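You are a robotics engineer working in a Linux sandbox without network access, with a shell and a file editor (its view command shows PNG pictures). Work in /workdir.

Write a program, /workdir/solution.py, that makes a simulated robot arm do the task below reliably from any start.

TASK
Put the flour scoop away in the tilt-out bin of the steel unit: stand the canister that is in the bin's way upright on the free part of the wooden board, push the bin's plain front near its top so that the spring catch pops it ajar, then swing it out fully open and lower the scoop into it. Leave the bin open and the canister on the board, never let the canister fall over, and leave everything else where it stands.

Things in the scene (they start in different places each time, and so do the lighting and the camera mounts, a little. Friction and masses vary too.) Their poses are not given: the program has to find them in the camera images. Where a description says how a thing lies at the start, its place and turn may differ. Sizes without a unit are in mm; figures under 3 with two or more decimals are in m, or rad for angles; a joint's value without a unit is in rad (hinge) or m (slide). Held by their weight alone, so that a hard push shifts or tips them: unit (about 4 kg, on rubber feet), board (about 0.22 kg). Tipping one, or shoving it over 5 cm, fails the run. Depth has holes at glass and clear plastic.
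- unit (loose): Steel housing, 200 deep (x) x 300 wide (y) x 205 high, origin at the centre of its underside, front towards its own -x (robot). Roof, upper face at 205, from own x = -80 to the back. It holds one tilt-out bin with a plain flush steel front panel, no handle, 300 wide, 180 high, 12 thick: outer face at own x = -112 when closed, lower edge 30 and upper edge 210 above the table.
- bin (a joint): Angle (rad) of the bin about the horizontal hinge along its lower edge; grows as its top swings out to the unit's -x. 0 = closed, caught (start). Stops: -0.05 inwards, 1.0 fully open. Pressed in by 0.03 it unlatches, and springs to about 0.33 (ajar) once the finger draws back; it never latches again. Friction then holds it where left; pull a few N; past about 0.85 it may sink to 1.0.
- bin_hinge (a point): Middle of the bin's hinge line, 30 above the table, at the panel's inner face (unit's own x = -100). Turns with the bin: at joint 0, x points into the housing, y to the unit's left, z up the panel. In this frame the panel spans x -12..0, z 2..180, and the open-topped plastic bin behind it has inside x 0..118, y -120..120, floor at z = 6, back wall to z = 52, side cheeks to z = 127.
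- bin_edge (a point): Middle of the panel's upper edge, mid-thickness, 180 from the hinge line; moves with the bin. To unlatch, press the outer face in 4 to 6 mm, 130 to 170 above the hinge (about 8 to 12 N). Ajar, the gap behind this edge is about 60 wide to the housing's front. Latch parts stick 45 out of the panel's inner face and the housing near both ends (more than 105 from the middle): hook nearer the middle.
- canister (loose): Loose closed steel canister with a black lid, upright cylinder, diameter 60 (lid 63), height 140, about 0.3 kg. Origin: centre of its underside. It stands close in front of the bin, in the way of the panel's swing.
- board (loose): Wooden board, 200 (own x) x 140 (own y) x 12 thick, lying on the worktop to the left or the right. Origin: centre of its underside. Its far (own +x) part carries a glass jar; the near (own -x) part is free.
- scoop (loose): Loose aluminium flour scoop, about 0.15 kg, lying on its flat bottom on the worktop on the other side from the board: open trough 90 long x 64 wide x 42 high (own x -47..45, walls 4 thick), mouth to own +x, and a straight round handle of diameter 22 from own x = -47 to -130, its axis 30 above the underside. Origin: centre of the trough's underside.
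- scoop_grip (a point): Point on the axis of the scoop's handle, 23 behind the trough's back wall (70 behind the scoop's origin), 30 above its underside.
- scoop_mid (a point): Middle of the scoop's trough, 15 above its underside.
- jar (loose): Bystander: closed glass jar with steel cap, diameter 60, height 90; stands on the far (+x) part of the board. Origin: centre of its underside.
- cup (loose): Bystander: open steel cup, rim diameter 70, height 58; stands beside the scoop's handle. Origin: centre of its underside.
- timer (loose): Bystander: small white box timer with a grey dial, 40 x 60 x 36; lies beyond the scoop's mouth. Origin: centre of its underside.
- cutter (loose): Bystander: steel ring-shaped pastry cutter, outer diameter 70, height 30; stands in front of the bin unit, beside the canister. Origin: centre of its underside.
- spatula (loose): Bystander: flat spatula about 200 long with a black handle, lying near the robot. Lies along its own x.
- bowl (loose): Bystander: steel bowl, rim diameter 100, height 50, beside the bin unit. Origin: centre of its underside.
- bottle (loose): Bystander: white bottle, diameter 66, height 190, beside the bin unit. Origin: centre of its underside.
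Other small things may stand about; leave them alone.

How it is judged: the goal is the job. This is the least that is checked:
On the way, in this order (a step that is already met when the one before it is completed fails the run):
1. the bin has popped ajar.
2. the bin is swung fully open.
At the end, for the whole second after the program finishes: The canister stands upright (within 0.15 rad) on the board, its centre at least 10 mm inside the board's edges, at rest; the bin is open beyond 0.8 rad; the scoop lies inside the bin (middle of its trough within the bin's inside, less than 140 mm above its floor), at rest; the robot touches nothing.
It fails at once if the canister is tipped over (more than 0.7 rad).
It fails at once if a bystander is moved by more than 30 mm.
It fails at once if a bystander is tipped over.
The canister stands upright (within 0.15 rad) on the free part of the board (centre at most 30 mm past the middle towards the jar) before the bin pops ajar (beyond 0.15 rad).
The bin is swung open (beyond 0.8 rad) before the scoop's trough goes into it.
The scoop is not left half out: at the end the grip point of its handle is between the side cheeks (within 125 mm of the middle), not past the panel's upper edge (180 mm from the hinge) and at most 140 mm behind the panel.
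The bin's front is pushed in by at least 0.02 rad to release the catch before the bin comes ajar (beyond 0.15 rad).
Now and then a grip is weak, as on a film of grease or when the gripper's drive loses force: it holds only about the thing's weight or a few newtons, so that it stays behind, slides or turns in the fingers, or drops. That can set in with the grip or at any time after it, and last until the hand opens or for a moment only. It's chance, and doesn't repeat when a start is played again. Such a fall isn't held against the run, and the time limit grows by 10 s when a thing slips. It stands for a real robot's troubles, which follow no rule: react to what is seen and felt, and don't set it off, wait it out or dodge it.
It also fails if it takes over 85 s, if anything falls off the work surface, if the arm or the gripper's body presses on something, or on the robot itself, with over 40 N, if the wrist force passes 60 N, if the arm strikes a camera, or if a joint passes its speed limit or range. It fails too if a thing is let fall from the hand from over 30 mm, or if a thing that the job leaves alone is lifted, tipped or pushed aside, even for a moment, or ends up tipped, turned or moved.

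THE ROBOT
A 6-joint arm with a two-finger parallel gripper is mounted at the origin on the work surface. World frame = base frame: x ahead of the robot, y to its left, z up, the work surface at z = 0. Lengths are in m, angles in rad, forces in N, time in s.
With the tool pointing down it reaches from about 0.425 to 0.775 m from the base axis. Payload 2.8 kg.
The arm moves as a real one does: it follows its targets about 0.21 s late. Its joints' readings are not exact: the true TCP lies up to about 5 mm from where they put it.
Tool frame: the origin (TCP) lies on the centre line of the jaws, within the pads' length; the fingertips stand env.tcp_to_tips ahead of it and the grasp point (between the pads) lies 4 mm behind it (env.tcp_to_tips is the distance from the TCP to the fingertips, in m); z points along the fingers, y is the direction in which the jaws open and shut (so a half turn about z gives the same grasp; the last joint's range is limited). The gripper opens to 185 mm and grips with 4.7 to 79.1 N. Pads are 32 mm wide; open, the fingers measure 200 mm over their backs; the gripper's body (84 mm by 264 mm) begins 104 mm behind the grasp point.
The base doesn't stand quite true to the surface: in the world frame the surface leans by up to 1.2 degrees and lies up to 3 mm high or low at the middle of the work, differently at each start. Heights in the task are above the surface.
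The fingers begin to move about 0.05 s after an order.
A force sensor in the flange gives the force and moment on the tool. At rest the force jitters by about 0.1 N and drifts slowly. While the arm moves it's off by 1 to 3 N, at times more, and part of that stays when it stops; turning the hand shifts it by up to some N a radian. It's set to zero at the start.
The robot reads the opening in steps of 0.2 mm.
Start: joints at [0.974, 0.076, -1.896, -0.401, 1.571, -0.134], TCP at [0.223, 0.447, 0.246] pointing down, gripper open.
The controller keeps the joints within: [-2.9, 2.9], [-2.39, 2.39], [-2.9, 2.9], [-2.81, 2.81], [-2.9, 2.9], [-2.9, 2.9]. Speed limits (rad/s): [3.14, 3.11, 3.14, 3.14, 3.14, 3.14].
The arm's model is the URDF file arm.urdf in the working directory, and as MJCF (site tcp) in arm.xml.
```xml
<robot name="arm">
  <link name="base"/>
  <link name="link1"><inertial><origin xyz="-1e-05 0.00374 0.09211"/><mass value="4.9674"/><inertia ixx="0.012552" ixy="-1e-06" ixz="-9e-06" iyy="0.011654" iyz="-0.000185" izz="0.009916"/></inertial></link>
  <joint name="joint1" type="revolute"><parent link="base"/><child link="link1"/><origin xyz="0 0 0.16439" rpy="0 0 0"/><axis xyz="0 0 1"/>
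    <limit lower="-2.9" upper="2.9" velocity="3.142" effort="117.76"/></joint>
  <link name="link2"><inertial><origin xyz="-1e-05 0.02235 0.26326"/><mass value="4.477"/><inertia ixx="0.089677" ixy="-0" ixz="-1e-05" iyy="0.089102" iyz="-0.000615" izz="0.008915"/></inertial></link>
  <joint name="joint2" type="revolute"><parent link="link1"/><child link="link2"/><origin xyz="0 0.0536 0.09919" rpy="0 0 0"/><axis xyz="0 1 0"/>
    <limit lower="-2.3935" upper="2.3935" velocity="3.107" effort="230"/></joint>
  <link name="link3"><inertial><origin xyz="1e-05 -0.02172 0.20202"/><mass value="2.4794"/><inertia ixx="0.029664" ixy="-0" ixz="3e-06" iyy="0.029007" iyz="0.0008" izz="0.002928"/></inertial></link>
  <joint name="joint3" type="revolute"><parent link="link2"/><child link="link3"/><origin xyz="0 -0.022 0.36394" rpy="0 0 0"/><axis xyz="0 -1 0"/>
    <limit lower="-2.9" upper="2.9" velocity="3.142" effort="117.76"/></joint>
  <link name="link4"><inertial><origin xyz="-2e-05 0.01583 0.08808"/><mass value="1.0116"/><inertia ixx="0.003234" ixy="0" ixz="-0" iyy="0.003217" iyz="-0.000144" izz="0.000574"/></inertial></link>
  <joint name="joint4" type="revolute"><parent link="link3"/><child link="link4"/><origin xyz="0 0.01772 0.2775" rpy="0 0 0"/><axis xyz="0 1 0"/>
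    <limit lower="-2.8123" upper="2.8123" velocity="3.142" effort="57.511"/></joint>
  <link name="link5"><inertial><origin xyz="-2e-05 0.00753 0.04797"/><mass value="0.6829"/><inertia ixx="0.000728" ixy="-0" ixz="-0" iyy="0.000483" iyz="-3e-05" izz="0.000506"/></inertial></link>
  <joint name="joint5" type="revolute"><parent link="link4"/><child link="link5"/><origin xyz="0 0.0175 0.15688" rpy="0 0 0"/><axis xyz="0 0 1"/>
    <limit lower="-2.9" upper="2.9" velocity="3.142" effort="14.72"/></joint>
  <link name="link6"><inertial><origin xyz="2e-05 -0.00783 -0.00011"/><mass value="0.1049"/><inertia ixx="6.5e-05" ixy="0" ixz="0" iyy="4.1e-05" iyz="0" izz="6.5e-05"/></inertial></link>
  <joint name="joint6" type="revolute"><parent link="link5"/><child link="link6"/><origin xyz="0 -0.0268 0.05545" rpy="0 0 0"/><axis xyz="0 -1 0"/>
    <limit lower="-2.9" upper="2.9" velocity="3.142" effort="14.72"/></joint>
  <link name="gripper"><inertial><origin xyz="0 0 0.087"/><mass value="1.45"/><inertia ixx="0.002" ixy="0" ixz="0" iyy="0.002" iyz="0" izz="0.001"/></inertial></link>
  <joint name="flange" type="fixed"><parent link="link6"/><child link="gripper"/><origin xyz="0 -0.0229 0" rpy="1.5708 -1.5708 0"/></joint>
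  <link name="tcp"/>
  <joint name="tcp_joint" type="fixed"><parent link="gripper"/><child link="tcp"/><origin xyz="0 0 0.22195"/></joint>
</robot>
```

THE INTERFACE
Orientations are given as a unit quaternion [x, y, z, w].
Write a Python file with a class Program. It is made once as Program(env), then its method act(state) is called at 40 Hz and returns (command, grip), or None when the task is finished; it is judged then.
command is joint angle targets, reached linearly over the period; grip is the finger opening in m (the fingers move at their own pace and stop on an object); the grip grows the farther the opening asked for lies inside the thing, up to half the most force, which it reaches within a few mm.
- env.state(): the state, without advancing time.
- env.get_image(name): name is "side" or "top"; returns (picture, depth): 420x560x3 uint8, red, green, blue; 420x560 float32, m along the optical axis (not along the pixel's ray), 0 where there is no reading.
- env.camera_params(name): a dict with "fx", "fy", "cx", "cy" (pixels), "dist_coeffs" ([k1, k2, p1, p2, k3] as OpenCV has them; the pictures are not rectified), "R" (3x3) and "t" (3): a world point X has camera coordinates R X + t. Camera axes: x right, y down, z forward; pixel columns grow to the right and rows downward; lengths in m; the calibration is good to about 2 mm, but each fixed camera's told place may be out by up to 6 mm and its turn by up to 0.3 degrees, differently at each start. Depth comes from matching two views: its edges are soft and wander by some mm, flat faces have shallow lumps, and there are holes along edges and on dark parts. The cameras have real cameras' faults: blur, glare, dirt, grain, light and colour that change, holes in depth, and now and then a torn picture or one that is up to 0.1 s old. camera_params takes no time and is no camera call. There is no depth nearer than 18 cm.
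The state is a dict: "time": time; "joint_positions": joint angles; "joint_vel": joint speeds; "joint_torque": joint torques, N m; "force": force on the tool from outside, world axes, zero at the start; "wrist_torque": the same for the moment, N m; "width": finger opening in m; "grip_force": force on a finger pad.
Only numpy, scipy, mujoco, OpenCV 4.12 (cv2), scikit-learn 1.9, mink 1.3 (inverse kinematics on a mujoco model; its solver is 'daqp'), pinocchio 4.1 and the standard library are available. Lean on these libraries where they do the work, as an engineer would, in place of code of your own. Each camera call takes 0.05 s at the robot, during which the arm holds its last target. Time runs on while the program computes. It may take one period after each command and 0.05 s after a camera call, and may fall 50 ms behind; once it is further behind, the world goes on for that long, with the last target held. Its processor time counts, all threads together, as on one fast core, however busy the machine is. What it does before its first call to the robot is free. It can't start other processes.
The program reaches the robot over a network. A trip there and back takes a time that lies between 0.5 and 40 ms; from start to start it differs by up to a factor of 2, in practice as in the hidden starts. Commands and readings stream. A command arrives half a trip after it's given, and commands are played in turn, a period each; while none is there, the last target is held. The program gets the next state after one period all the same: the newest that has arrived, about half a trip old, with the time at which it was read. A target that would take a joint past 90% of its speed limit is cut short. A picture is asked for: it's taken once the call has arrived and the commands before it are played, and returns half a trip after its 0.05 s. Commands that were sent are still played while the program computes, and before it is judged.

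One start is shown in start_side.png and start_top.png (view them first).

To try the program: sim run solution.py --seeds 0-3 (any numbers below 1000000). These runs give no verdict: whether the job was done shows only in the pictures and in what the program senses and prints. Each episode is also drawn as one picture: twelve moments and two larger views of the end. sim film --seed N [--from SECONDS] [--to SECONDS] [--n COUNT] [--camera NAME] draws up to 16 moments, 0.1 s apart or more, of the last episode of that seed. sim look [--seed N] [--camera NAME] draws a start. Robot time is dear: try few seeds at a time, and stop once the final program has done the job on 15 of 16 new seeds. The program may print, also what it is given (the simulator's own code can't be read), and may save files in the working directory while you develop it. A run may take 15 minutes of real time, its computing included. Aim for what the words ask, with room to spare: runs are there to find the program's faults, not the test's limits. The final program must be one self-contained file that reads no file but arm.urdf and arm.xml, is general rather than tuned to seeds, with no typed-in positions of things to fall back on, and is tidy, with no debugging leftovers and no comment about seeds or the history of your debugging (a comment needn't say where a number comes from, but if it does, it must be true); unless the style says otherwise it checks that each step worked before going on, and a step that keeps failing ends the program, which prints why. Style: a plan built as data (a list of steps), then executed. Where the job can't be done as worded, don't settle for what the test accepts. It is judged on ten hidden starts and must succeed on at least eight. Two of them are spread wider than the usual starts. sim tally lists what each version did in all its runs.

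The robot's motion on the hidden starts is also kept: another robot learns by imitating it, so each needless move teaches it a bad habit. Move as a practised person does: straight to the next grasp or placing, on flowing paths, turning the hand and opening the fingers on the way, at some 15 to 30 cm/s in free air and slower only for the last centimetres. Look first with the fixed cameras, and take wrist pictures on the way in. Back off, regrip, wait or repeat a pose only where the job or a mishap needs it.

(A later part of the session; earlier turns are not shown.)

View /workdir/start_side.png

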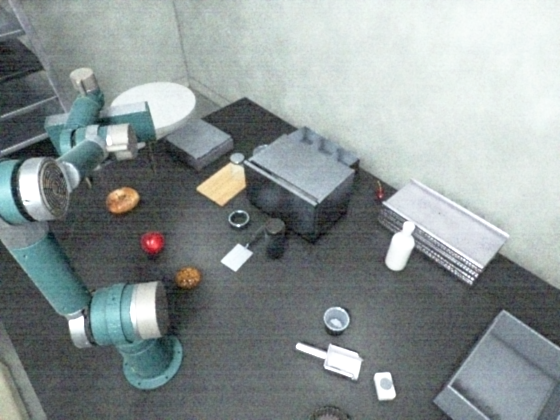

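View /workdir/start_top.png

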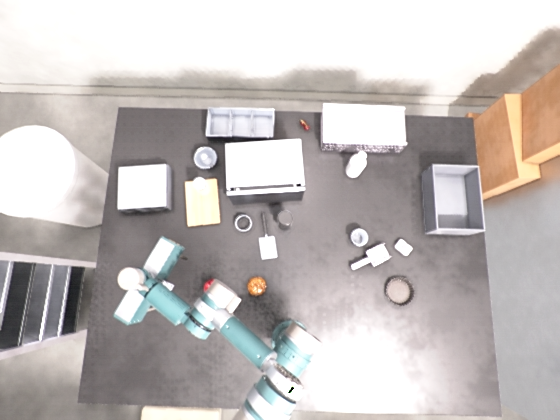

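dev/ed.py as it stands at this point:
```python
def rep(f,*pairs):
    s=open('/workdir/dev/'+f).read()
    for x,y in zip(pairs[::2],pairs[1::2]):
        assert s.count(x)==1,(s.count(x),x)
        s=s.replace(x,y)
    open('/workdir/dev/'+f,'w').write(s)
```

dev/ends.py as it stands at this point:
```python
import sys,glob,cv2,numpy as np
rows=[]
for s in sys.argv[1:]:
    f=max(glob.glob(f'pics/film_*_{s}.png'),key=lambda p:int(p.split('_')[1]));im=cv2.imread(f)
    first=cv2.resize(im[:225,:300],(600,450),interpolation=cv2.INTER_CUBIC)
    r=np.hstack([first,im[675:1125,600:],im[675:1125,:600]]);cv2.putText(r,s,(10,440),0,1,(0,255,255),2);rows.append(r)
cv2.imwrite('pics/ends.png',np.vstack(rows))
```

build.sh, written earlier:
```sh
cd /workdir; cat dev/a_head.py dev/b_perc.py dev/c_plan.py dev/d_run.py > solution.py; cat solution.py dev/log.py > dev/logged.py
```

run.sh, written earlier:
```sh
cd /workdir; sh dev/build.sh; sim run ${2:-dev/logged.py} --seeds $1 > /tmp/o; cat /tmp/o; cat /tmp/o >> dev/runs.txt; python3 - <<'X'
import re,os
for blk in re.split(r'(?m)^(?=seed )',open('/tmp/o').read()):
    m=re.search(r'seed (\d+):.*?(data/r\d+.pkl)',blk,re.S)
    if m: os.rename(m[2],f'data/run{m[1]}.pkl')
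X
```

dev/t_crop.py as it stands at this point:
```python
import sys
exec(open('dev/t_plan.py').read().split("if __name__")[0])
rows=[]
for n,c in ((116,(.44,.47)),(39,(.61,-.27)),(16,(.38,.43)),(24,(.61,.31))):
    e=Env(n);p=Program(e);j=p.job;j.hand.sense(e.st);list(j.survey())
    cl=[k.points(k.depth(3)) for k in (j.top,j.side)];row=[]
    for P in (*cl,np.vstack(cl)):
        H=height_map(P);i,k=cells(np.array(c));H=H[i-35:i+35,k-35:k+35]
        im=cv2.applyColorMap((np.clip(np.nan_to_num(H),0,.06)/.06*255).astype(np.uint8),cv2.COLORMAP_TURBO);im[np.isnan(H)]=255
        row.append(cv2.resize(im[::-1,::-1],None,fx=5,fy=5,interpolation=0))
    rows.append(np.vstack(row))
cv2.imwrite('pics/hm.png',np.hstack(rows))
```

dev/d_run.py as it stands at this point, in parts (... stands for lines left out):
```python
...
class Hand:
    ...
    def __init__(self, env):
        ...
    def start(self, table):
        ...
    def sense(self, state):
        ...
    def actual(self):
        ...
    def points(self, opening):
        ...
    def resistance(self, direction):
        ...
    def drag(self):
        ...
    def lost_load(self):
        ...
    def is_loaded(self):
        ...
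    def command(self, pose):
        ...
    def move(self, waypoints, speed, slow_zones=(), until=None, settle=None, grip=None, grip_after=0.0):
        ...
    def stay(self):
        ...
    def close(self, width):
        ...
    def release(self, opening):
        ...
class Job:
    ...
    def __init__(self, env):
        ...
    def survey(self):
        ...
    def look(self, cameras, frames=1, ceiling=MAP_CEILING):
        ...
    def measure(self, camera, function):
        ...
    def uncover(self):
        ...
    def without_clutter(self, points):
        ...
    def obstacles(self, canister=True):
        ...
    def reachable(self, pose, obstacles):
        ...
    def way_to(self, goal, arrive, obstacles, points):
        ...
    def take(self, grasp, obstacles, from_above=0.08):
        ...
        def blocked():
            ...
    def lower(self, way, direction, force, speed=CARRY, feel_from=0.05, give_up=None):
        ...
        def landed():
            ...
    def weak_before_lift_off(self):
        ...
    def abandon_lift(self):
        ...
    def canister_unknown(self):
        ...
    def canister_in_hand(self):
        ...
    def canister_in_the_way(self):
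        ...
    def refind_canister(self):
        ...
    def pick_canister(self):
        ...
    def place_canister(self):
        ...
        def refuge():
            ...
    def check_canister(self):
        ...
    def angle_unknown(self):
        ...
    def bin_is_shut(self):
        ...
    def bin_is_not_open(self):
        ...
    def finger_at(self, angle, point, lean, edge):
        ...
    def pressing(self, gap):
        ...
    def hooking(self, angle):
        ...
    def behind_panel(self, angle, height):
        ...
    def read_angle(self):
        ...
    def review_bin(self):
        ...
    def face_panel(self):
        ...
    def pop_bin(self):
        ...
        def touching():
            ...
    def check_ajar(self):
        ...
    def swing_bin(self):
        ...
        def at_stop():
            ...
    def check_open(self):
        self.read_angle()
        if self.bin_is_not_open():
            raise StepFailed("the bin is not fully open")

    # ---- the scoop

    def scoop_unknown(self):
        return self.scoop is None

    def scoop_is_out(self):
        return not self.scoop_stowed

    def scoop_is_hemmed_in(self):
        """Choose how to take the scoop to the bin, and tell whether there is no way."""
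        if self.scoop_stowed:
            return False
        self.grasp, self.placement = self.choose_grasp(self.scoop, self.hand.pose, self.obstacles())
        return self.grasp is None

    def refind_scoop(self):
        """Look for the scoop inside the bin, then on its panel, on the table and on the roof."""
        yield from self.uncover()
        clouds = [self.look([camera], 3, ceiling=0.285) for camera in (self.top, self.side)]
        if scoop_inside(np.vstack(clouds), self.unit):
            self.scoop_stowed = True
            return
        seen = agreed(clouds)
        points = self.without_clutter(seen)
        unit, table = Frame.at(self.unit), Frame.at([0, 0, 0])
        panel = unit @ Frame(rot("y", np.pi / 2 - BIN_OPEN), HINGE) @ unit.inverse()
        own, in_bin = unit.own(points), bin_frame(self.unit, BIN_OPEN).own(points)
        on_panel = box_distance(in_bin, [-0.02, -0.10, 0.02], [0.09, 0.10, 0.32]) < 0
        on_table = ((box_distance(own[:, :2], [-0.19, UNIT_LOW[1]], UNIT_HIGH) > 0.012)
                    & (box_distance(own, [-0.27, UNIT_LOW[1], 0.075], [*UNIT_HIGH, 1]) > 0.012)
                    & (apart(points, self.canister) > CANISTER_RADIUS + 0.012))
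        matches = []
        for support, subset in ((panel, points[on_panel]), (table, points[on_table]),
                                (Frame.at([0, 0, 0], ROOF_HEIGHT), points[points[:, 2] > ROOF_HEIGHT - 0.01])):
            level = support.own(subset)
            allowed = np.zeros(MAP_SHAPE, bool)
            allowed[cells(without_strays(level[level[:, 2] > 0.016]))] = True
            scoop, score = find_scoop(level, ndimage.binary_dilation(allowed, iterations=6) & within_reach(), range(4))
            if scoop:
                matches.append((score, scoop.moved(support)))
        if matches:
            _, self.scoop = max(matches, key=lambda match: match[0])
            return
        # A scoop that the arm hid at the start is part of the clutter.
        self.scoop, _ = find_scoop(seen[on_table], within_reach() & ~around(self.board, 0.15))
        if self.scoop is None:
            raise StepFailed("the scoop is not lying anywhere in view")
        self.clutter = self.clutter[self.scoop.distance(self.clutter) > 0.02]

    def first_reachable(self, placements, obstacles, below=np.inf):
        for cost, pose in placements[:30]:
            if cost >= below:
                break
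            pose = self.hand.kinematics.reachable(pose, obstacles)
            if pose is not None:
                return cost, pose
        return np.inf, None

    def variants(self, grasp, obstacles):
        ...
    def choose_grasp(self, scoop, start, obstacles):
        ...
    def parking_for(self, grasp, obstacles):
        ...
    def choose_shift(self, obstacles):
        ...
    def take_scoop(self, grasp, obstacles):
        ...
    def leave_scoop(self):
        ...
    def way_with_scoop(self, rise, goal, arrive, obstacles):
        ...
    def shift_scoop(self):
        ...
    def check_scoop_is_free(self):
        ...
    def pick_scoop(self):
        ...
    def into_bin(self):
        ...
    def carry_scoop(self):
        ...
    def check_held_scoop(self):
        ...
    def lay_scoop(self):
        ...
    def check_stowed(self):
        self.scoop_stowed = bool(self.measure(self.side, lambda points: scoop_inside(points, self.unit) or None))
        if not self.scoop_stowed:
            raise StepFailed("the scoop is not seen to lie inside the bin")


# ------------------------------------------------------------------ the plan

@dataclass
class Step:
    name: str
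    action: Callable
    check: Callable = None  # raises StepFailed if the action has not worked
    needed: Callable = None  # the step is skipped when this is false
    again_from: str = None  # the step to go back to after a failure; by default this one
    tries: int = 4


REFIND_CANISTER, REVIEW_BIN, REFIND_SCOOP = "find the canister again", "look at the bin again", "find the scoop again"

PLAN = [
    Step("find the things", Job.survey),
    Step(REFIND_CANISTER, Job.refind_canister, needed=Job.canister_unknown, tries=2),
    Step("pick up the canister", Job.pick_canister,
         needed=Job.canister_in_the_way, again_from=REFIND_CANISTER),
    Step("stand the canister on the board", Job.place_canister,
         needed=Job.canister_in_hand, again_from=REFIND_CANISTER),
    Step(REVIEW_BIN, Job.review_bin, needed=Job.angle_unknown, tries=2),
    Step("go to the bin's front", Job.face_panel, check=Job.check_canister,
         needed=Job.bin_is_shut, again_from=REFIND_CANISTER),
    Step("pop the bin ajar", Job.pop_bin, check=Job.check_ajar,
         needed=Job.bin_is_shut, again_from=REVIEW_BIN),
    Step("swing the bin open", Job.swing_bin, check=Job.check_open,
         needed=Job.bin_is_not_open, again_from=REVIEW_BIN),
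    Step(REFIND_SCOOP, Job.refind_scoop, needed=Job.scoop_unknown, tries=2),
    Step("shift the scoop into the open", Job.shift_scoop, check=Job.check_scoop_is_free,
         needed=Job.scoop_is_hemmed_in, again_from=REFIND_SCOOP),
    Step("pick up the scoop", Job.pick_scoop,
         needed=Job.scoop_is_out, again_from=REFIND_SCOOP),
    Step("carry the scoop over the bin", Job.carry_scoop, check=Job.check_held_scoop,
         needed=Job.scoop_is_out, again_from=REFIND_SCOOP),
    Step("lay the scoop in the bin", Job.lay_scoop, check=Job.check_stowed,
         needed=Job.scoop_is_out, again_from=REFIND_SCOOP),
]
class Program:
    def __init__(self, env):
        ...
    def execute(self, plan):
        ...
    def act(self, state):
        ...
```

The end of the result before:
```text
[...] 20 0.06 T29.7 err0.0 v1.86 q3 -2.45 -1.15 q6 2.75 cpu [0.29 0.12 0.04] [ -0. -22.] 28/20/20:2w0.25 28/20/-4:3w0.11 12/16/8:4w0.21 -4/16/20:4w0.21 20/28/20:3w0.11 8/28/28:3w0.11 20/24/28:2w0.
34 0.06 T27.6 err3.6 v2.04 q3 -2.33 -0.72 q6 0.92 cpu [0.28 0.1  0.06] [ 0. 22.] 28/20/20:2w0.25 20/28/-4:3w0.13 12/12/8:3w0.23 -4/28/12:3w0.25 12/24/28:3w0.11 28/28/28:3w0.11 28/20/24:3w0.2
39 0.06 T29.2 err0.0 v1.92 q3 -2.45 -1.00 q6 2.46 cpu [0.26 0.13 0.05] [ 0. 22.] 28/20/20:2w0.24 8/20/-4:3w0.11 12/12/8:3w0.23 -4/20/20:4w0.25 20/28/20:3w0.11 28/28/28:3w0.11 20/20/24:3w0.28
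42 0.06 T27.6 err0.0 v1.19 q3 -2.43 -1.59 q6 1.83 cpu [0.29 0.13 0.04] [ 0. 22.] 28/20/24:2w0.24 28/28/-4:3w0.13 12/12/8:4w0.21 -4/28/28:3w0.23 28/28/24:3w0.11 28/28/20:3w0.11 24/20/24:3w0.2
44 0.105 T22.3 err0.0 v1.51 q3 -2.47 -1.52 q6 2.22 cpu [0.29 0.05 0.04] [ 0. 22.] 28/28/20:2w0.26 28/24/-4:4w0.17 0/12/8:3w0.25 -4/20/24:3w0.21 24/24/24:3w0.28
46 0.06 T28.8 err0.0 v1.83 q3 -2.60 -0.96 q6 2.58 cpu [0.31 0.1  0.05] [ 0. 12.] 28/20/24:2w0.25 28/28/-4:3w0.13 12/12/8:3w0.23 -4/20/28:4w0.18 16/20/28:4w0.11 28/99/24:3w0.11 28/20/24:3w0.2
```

```bash
cd /workdir && sed -i 's/^for n,c in .*/for n,c in ((212,(.43,.47)),(216,(.41,.32)),(245,(.42,.23)),(23,(.41,.48))):/; s/(\*cl,np.vstack(cl))/(*cl,agreed(cl))/' dev/t_crop.py && python3 dev/t_crop.py
```

View /workdir/pics/hm.png

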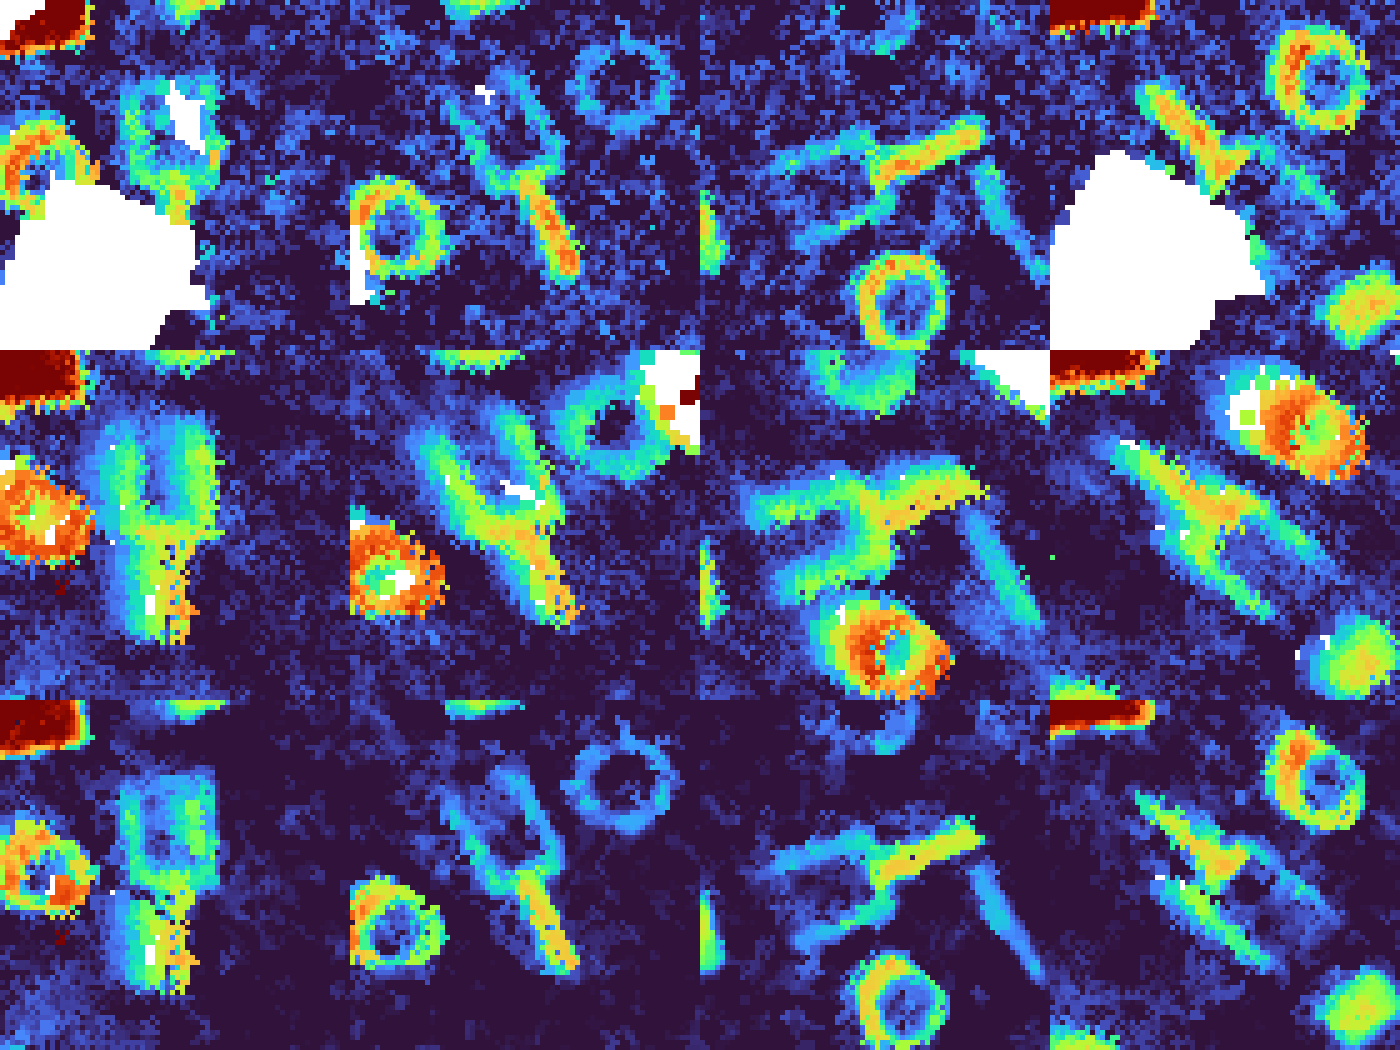

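```bash
cd /workdir && python3 - <<'X'
import sys,re;sys.path.insert(0,'dev')
from ed import rep
s=open('dev/d_run.py').read()
a=s.index('    def refind_scoop');b=s.index('    def first_reachable')
s=s[:a]+'''    def on_table(self, points):
        """The points that are not on the unit, its open bin or the canister."""
        own = Frame.at(self.unit).own(points)
        return points[(box_distance(own[:, :2], [-0.19, UNIT_LOW[1]], UNIT_HIGH) > 0.012)
                      & (box_distance(own, [-0.27, UNIT_LOW[1], 0.075], [*UNIT_HIGH, 1]) > 0.012)
                      & (apart(points, self.canister) > CANISTER_RADIUS + 0.012)]

    def find_hidden_scoop(self):
        """Look for a scoop that the arm hid at the start, and take it out of the clutter."""
        points = self.on_table(agreed([self.look([camera], 3) for camera in (self.top, self.side)]))
        self.scoop, _ = find_scoop(points, within_reach() & ~around(self.board, 0.15))
        if self.scoop is None:
            yield from self.uncover()
            raise StepFailed("the scoop is not to be seen")
        self.clutter = self.clutter[self.scoop.distance(self.clutter) > 0.02]

    def refind_scoop(self):
        """Look for a dropped scoop inside the bin, then on its panel, on the table and on the roof."""
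        yield from self.uncover()
        clouds = [self.look([camera], 3, ceiling=0.285) for camera in (self.top, self.side)]
        if scoop_inside(np.vstack(clouds), self.unit):
            self.scoop_stowed = True
            return
        points = self.without_clutter(agreed(clouds))
        unit, table = Frame.at(self.unit), Frame.at([0, 0, 0])
        panel = unit @ Frame(rot("y", np.pi / 2 - BIN_OPEN), HINGE) @ unit.inverse()
        in_bin = bin_frame(self.unit, BIN_OPEN).own(points)
        on_panel = box_distance(in_bin, [-0.02, -0.10, 0.02], [0.09, 0.10, 0.32]) < 0
        matches = []
        for support, subset in ((panel, points[on_panel]), (table, self.on_table(points)),
                                (Frame.at([0, 0, 0], ROOF_HEIGHT), points[points[:, 2] > ROOF_HEIGHT - 0.01])):
            level = support.own(subset)
            allowed = np.zeros(MAP_SHAPE, bool)
            allowed[cells(without_strays(level[level[:, 2] > 0.016]))] = True
            scoop, score = find_scoop(level, ndimage.binary_dilation(allowed, iterations=6) & within_reach(), range(4))
            if scoop:
                matches.append((score, scoop.moved(support)))
        if not matches:
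            raise StepFailed("the scoop is not lying anywhere in view")
        _, self.scoop = max(matches, key=lambda match: match[0])

'''+s[b:]
open('dev/d_run.py','w').write(s)
rep('d_run.py','''    def scoop_unknown(self):''','''    def scoop_unseen(self):
        return self.scoop is None and self.held_scoop is None

    def scoop_unknown(self):''',
'''REFIND_CANISTER, REVIEW_BIN, REFIND_SCOOP = "find the canister again", "look at the bin again", "find the scoop again"
''','''REFIND_CANISTER, REVIEW_BIN = "find the canister again", "look at the bin again"
FIND_SCOOP, REFIND_SCOOP = "find the scoop", "find the scoop again"
''','''    Step(REFIND_SCOOP, Job''','''    Step(FIND_SCOOP, Job.find_hidden_scoop, needed=Job.scoop_unseen, tries=2),
    Step(REFIND_SCOOP, Job''','needed=Job.scoop_is_hemmed_in, again_from=REFIND_SCOOP','needed=Job.scoop_is_hemmed_in, again_from=FIND_SCOOP')
X
sh dev/build.sh
cat > dev/pr.py <<'X'

_fs=find_scoop
def find_scoop(*a):
    r=_fs(*a);print('match %.2f'%r[1],r[0] and (r[0].frame.origin,r[0].quarter_turns));return r
X
echo '{5:[(0.022,1.0,0.5,0.03)], 11:[(0.022,0.7,0.5,0.03)]}' > dev/inject.txt
cat dev/logged.py dev/inject.py dev/pr.py > dev/x.py; sh dev/run.sh 116,212,216,245,5,11 dev/x.py; python3 dev/ends.py 116 212 216 245
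```

View /workdir/pics/ends.png

```text
seed 116: ran (26.78 s, 0.37 s of it while the program computed)
  peaks (forces smoothed over 0.04 s; joint_speed as a share of its limit): {'wrist_N': 12.49, 'joint_speed': 0.4}
  printed:
    match 0.70 (array([0.4263, 0.52  , 0.    ]), 0)
    Failed to stand the canister on the board: the grip was weak. Trying again.
    Done: the canister is on the board and the scoop lies in the open bin.
    data/r1799224162350711235.pkl
seed 212: ran (25.36 s, 0.35 s of it while the program computed)
  peaks (forces smoothed over 0.04 s; joint_speed as a share of its limit): {'wrist_N': 12.12, 'joint_speed': 0.3}
  printed:
    match 0.67 (array([0.4702, 0.4697, 0.    ]), 0)
    Done: the canister is on the board and the scoop lies in the open bin.
    data/r1799224162258520250.pkl
seed 216: ran (24.55 s, 0.58 s of it while the program computed)
  peaks (forces smoothed over 0.04 s; joint_speed as a share of its limit): {'wrist_N': 12.25, 'joint_speed': 0.62}
  printed:
    match 0.73 (array([0.4467, 0.3362, 0.    ]), 0)
    Done: the canister is on the board and the scoop lies in the open bin.
    data/r1799224162410998289.pkl
seed 245: ran (31.36 s, 0.43 s of it while the program computed)
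  peaks (forces smoothed over 0.04 s; joint_speed as a share of its limit): {'wrist_N': 11.59, 'joint_speed': 0.39}
  printed:
    match 0.83 (array([0.4014, 0.2661, 0.    ]), 0)
    Done: the canister is on the board and the scoop lies in the open bin.
    data/r1799224161408810902.pkl
seed 5: ran (34.13 s, 0.73 s of it while the program computed)
  peaks (forces smoothed over 0.04 s; joint_speed as a share of its limit): {'wrist_N': 13.65, 'joint_speed': 0.45}
  printed:
    match 0.80 (array([ 0.5325, -0.2761,  0.    ]), 0)
    Failed to carry the scoop over the bin: it slipped out of the fingers. Trying again.
    match -inf None
    match 0.82 (array([ 0.5478, -0.3156,  0.    ]), 0)
    match -inf None
    Done: the canister is on the board and the scoop lies in the open bin.
    data/r1799224189941588430.pkl
seed 11: ran (32.38 s, 0.79 s of it while the program computed)
  peaks (forces smoothed over 0.04 s; joint_speed as a share of its limit): {'wrist_N': 13.08, 'joint_speed': 0.6}
  printed:
    match 0.74 (array([0.452 , 0.3155, 0.    ]), 0)
    Failed to carry the scoop over the bin: it slipped out of the fingers. Trying again.
    match -inf None
    match 0.76 (array([0.4231, 0.2896, 0.    ]), 0)
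    match -inf None
    Done: the canister is on the board and the scoop lies in the open bin.
    data/r1799224190172732275.pkl
seed 5 drawn, picture: /workdir/pics/film_152_5.png
seed 11 drawn, picture: /workdir/pics/film_152_11.png
seed 116 drawn, picture: /workdir/pics/film_152_116.png
seed 212 drawn, picture: /workdir/pics/film_152_212.png
seed 216 drawn, picture: /workdir/pics/film_152_216.png
seed 245 drawn, picture: /workdir/pics/film_152_245.png
6 run
```

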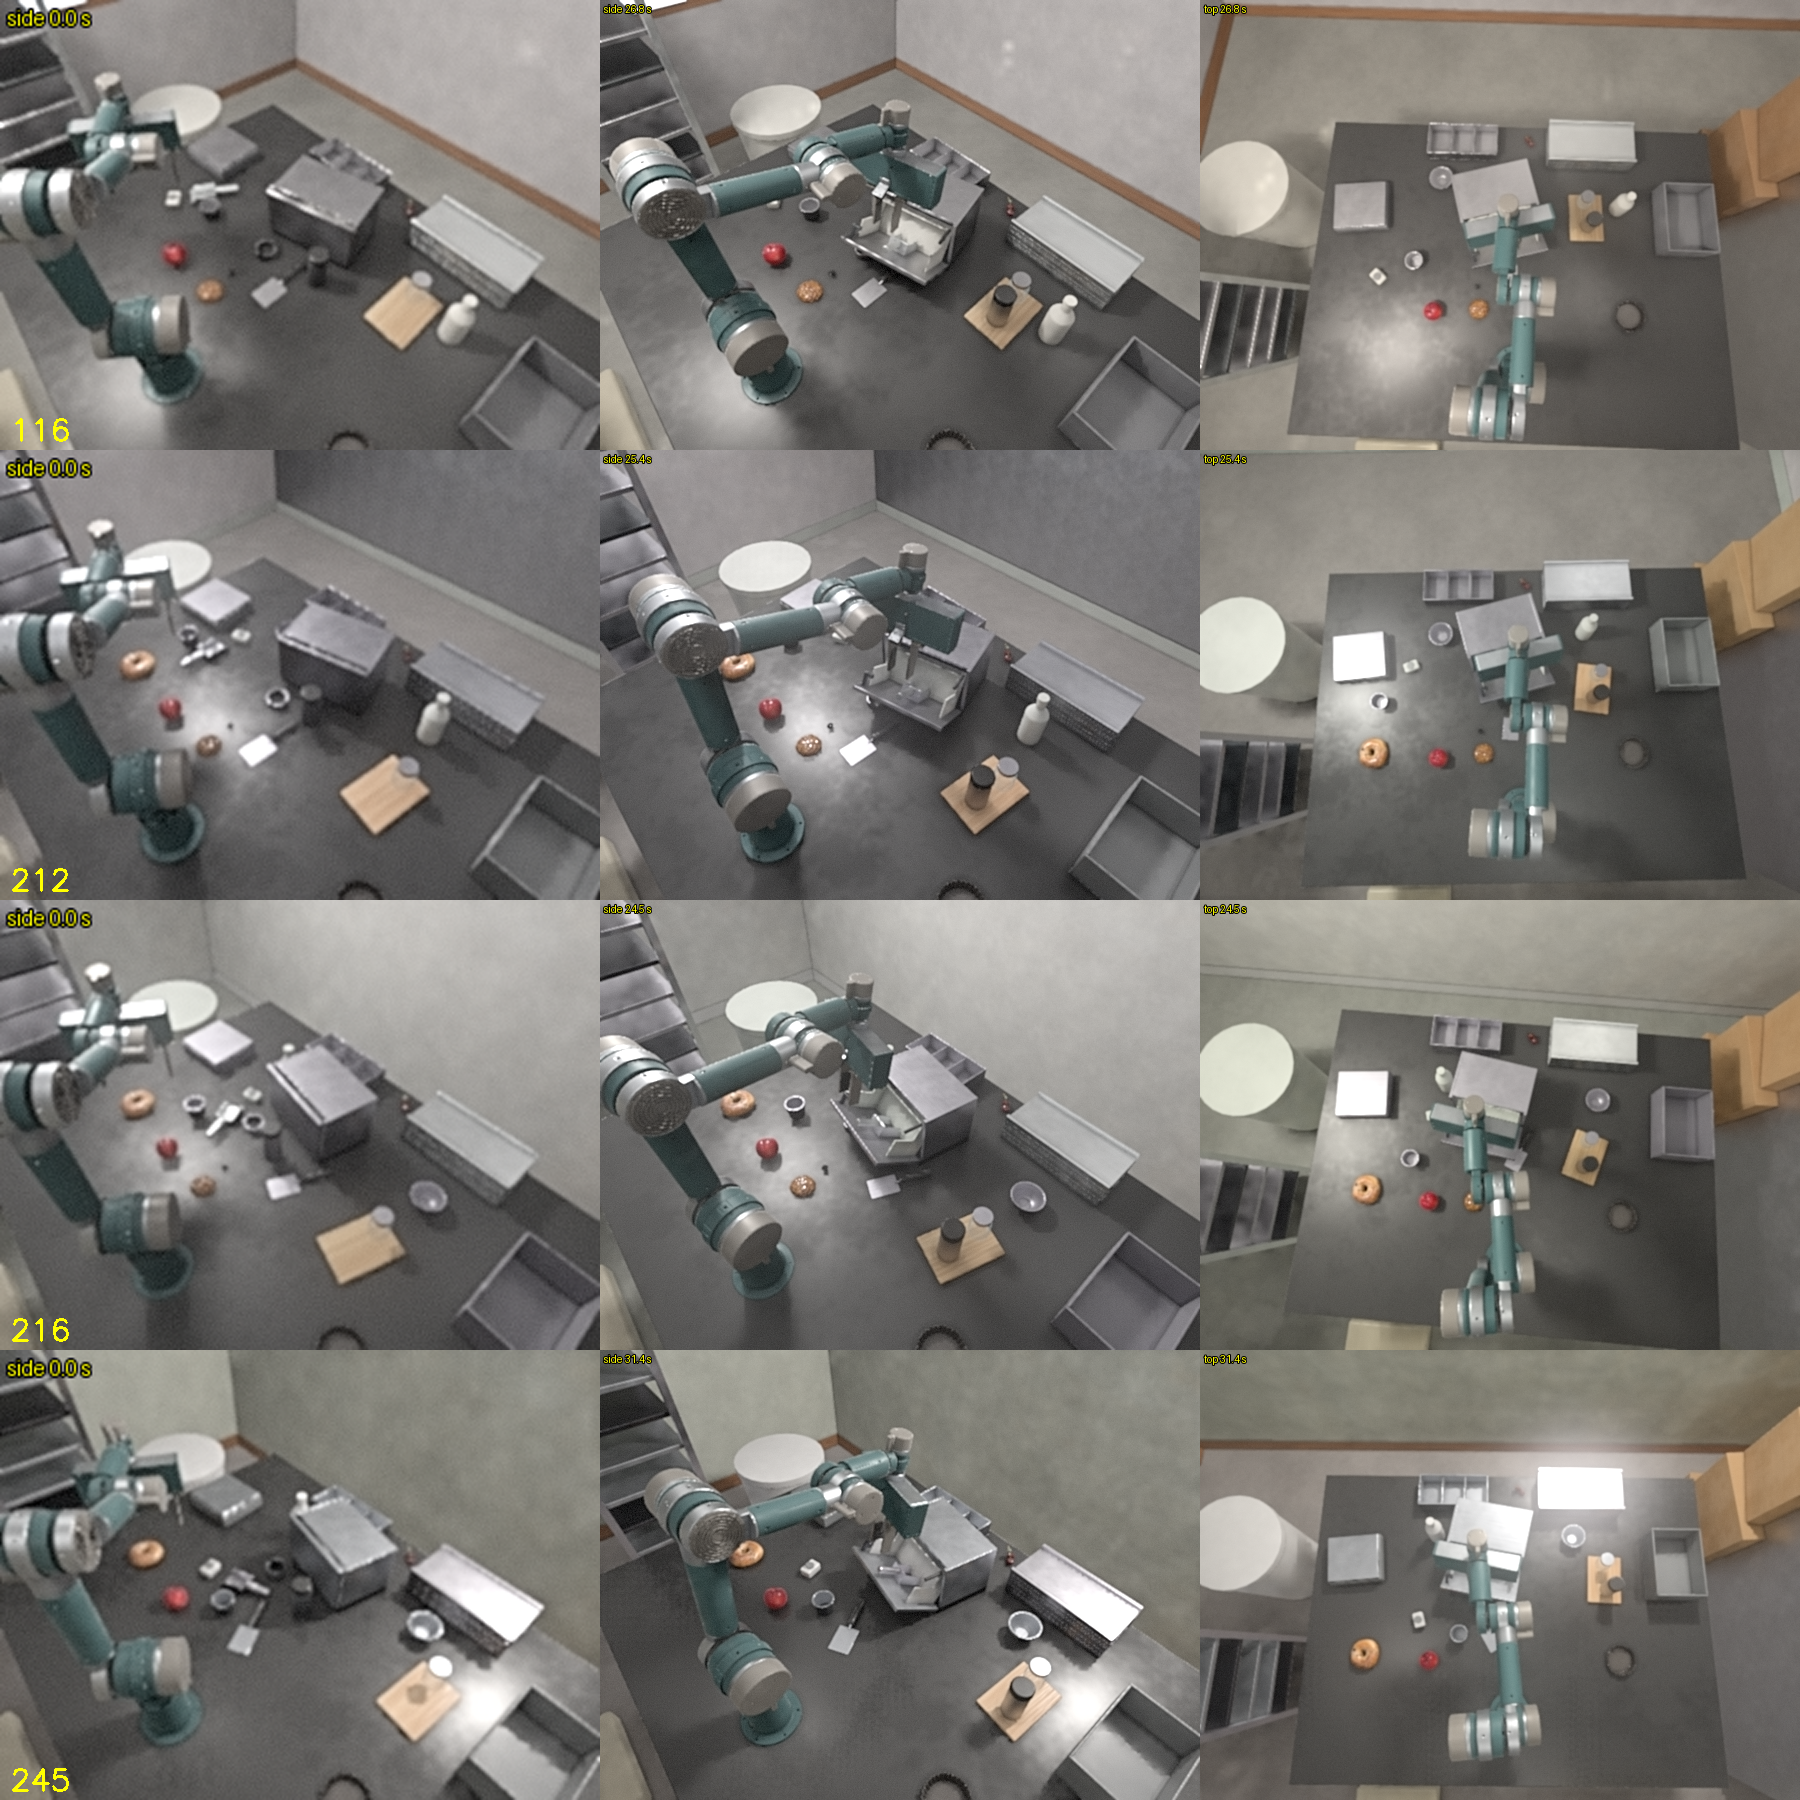

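```bash
cd /workdir && (cat dev/logged.py dev/pr.py; echo "SURE_MATCH=2") > dev/x.py; sh dev/run.sh 212 dev/x.py; awk 'length>120' solution.py; md5sum solution.py
```

```text
seed 212: ran (25.87 s, 0.5 s of it while the program computed)
  peaks (forces smoothed over 0.04 s; joint_speed as a share of its limit): {'wrist_N': 12.03, 'joint_speed': 0.3}
  printed:
    match 0.57 (array([0.4678, 0.4697, 0.    ]), 0)
    match 0.77 (array([0.4667, 0.4684, 0.    ]), 0)
    Done: the canister is on the board and the scoop lies in the open bin.
    data/r1799224236094894241.pkl
seed 212 drawn, picture: /workdir/pics/film_153_212.png
1 run
56e03f1e0e2bf5366fd896d3891ecf6a  solution.py
```

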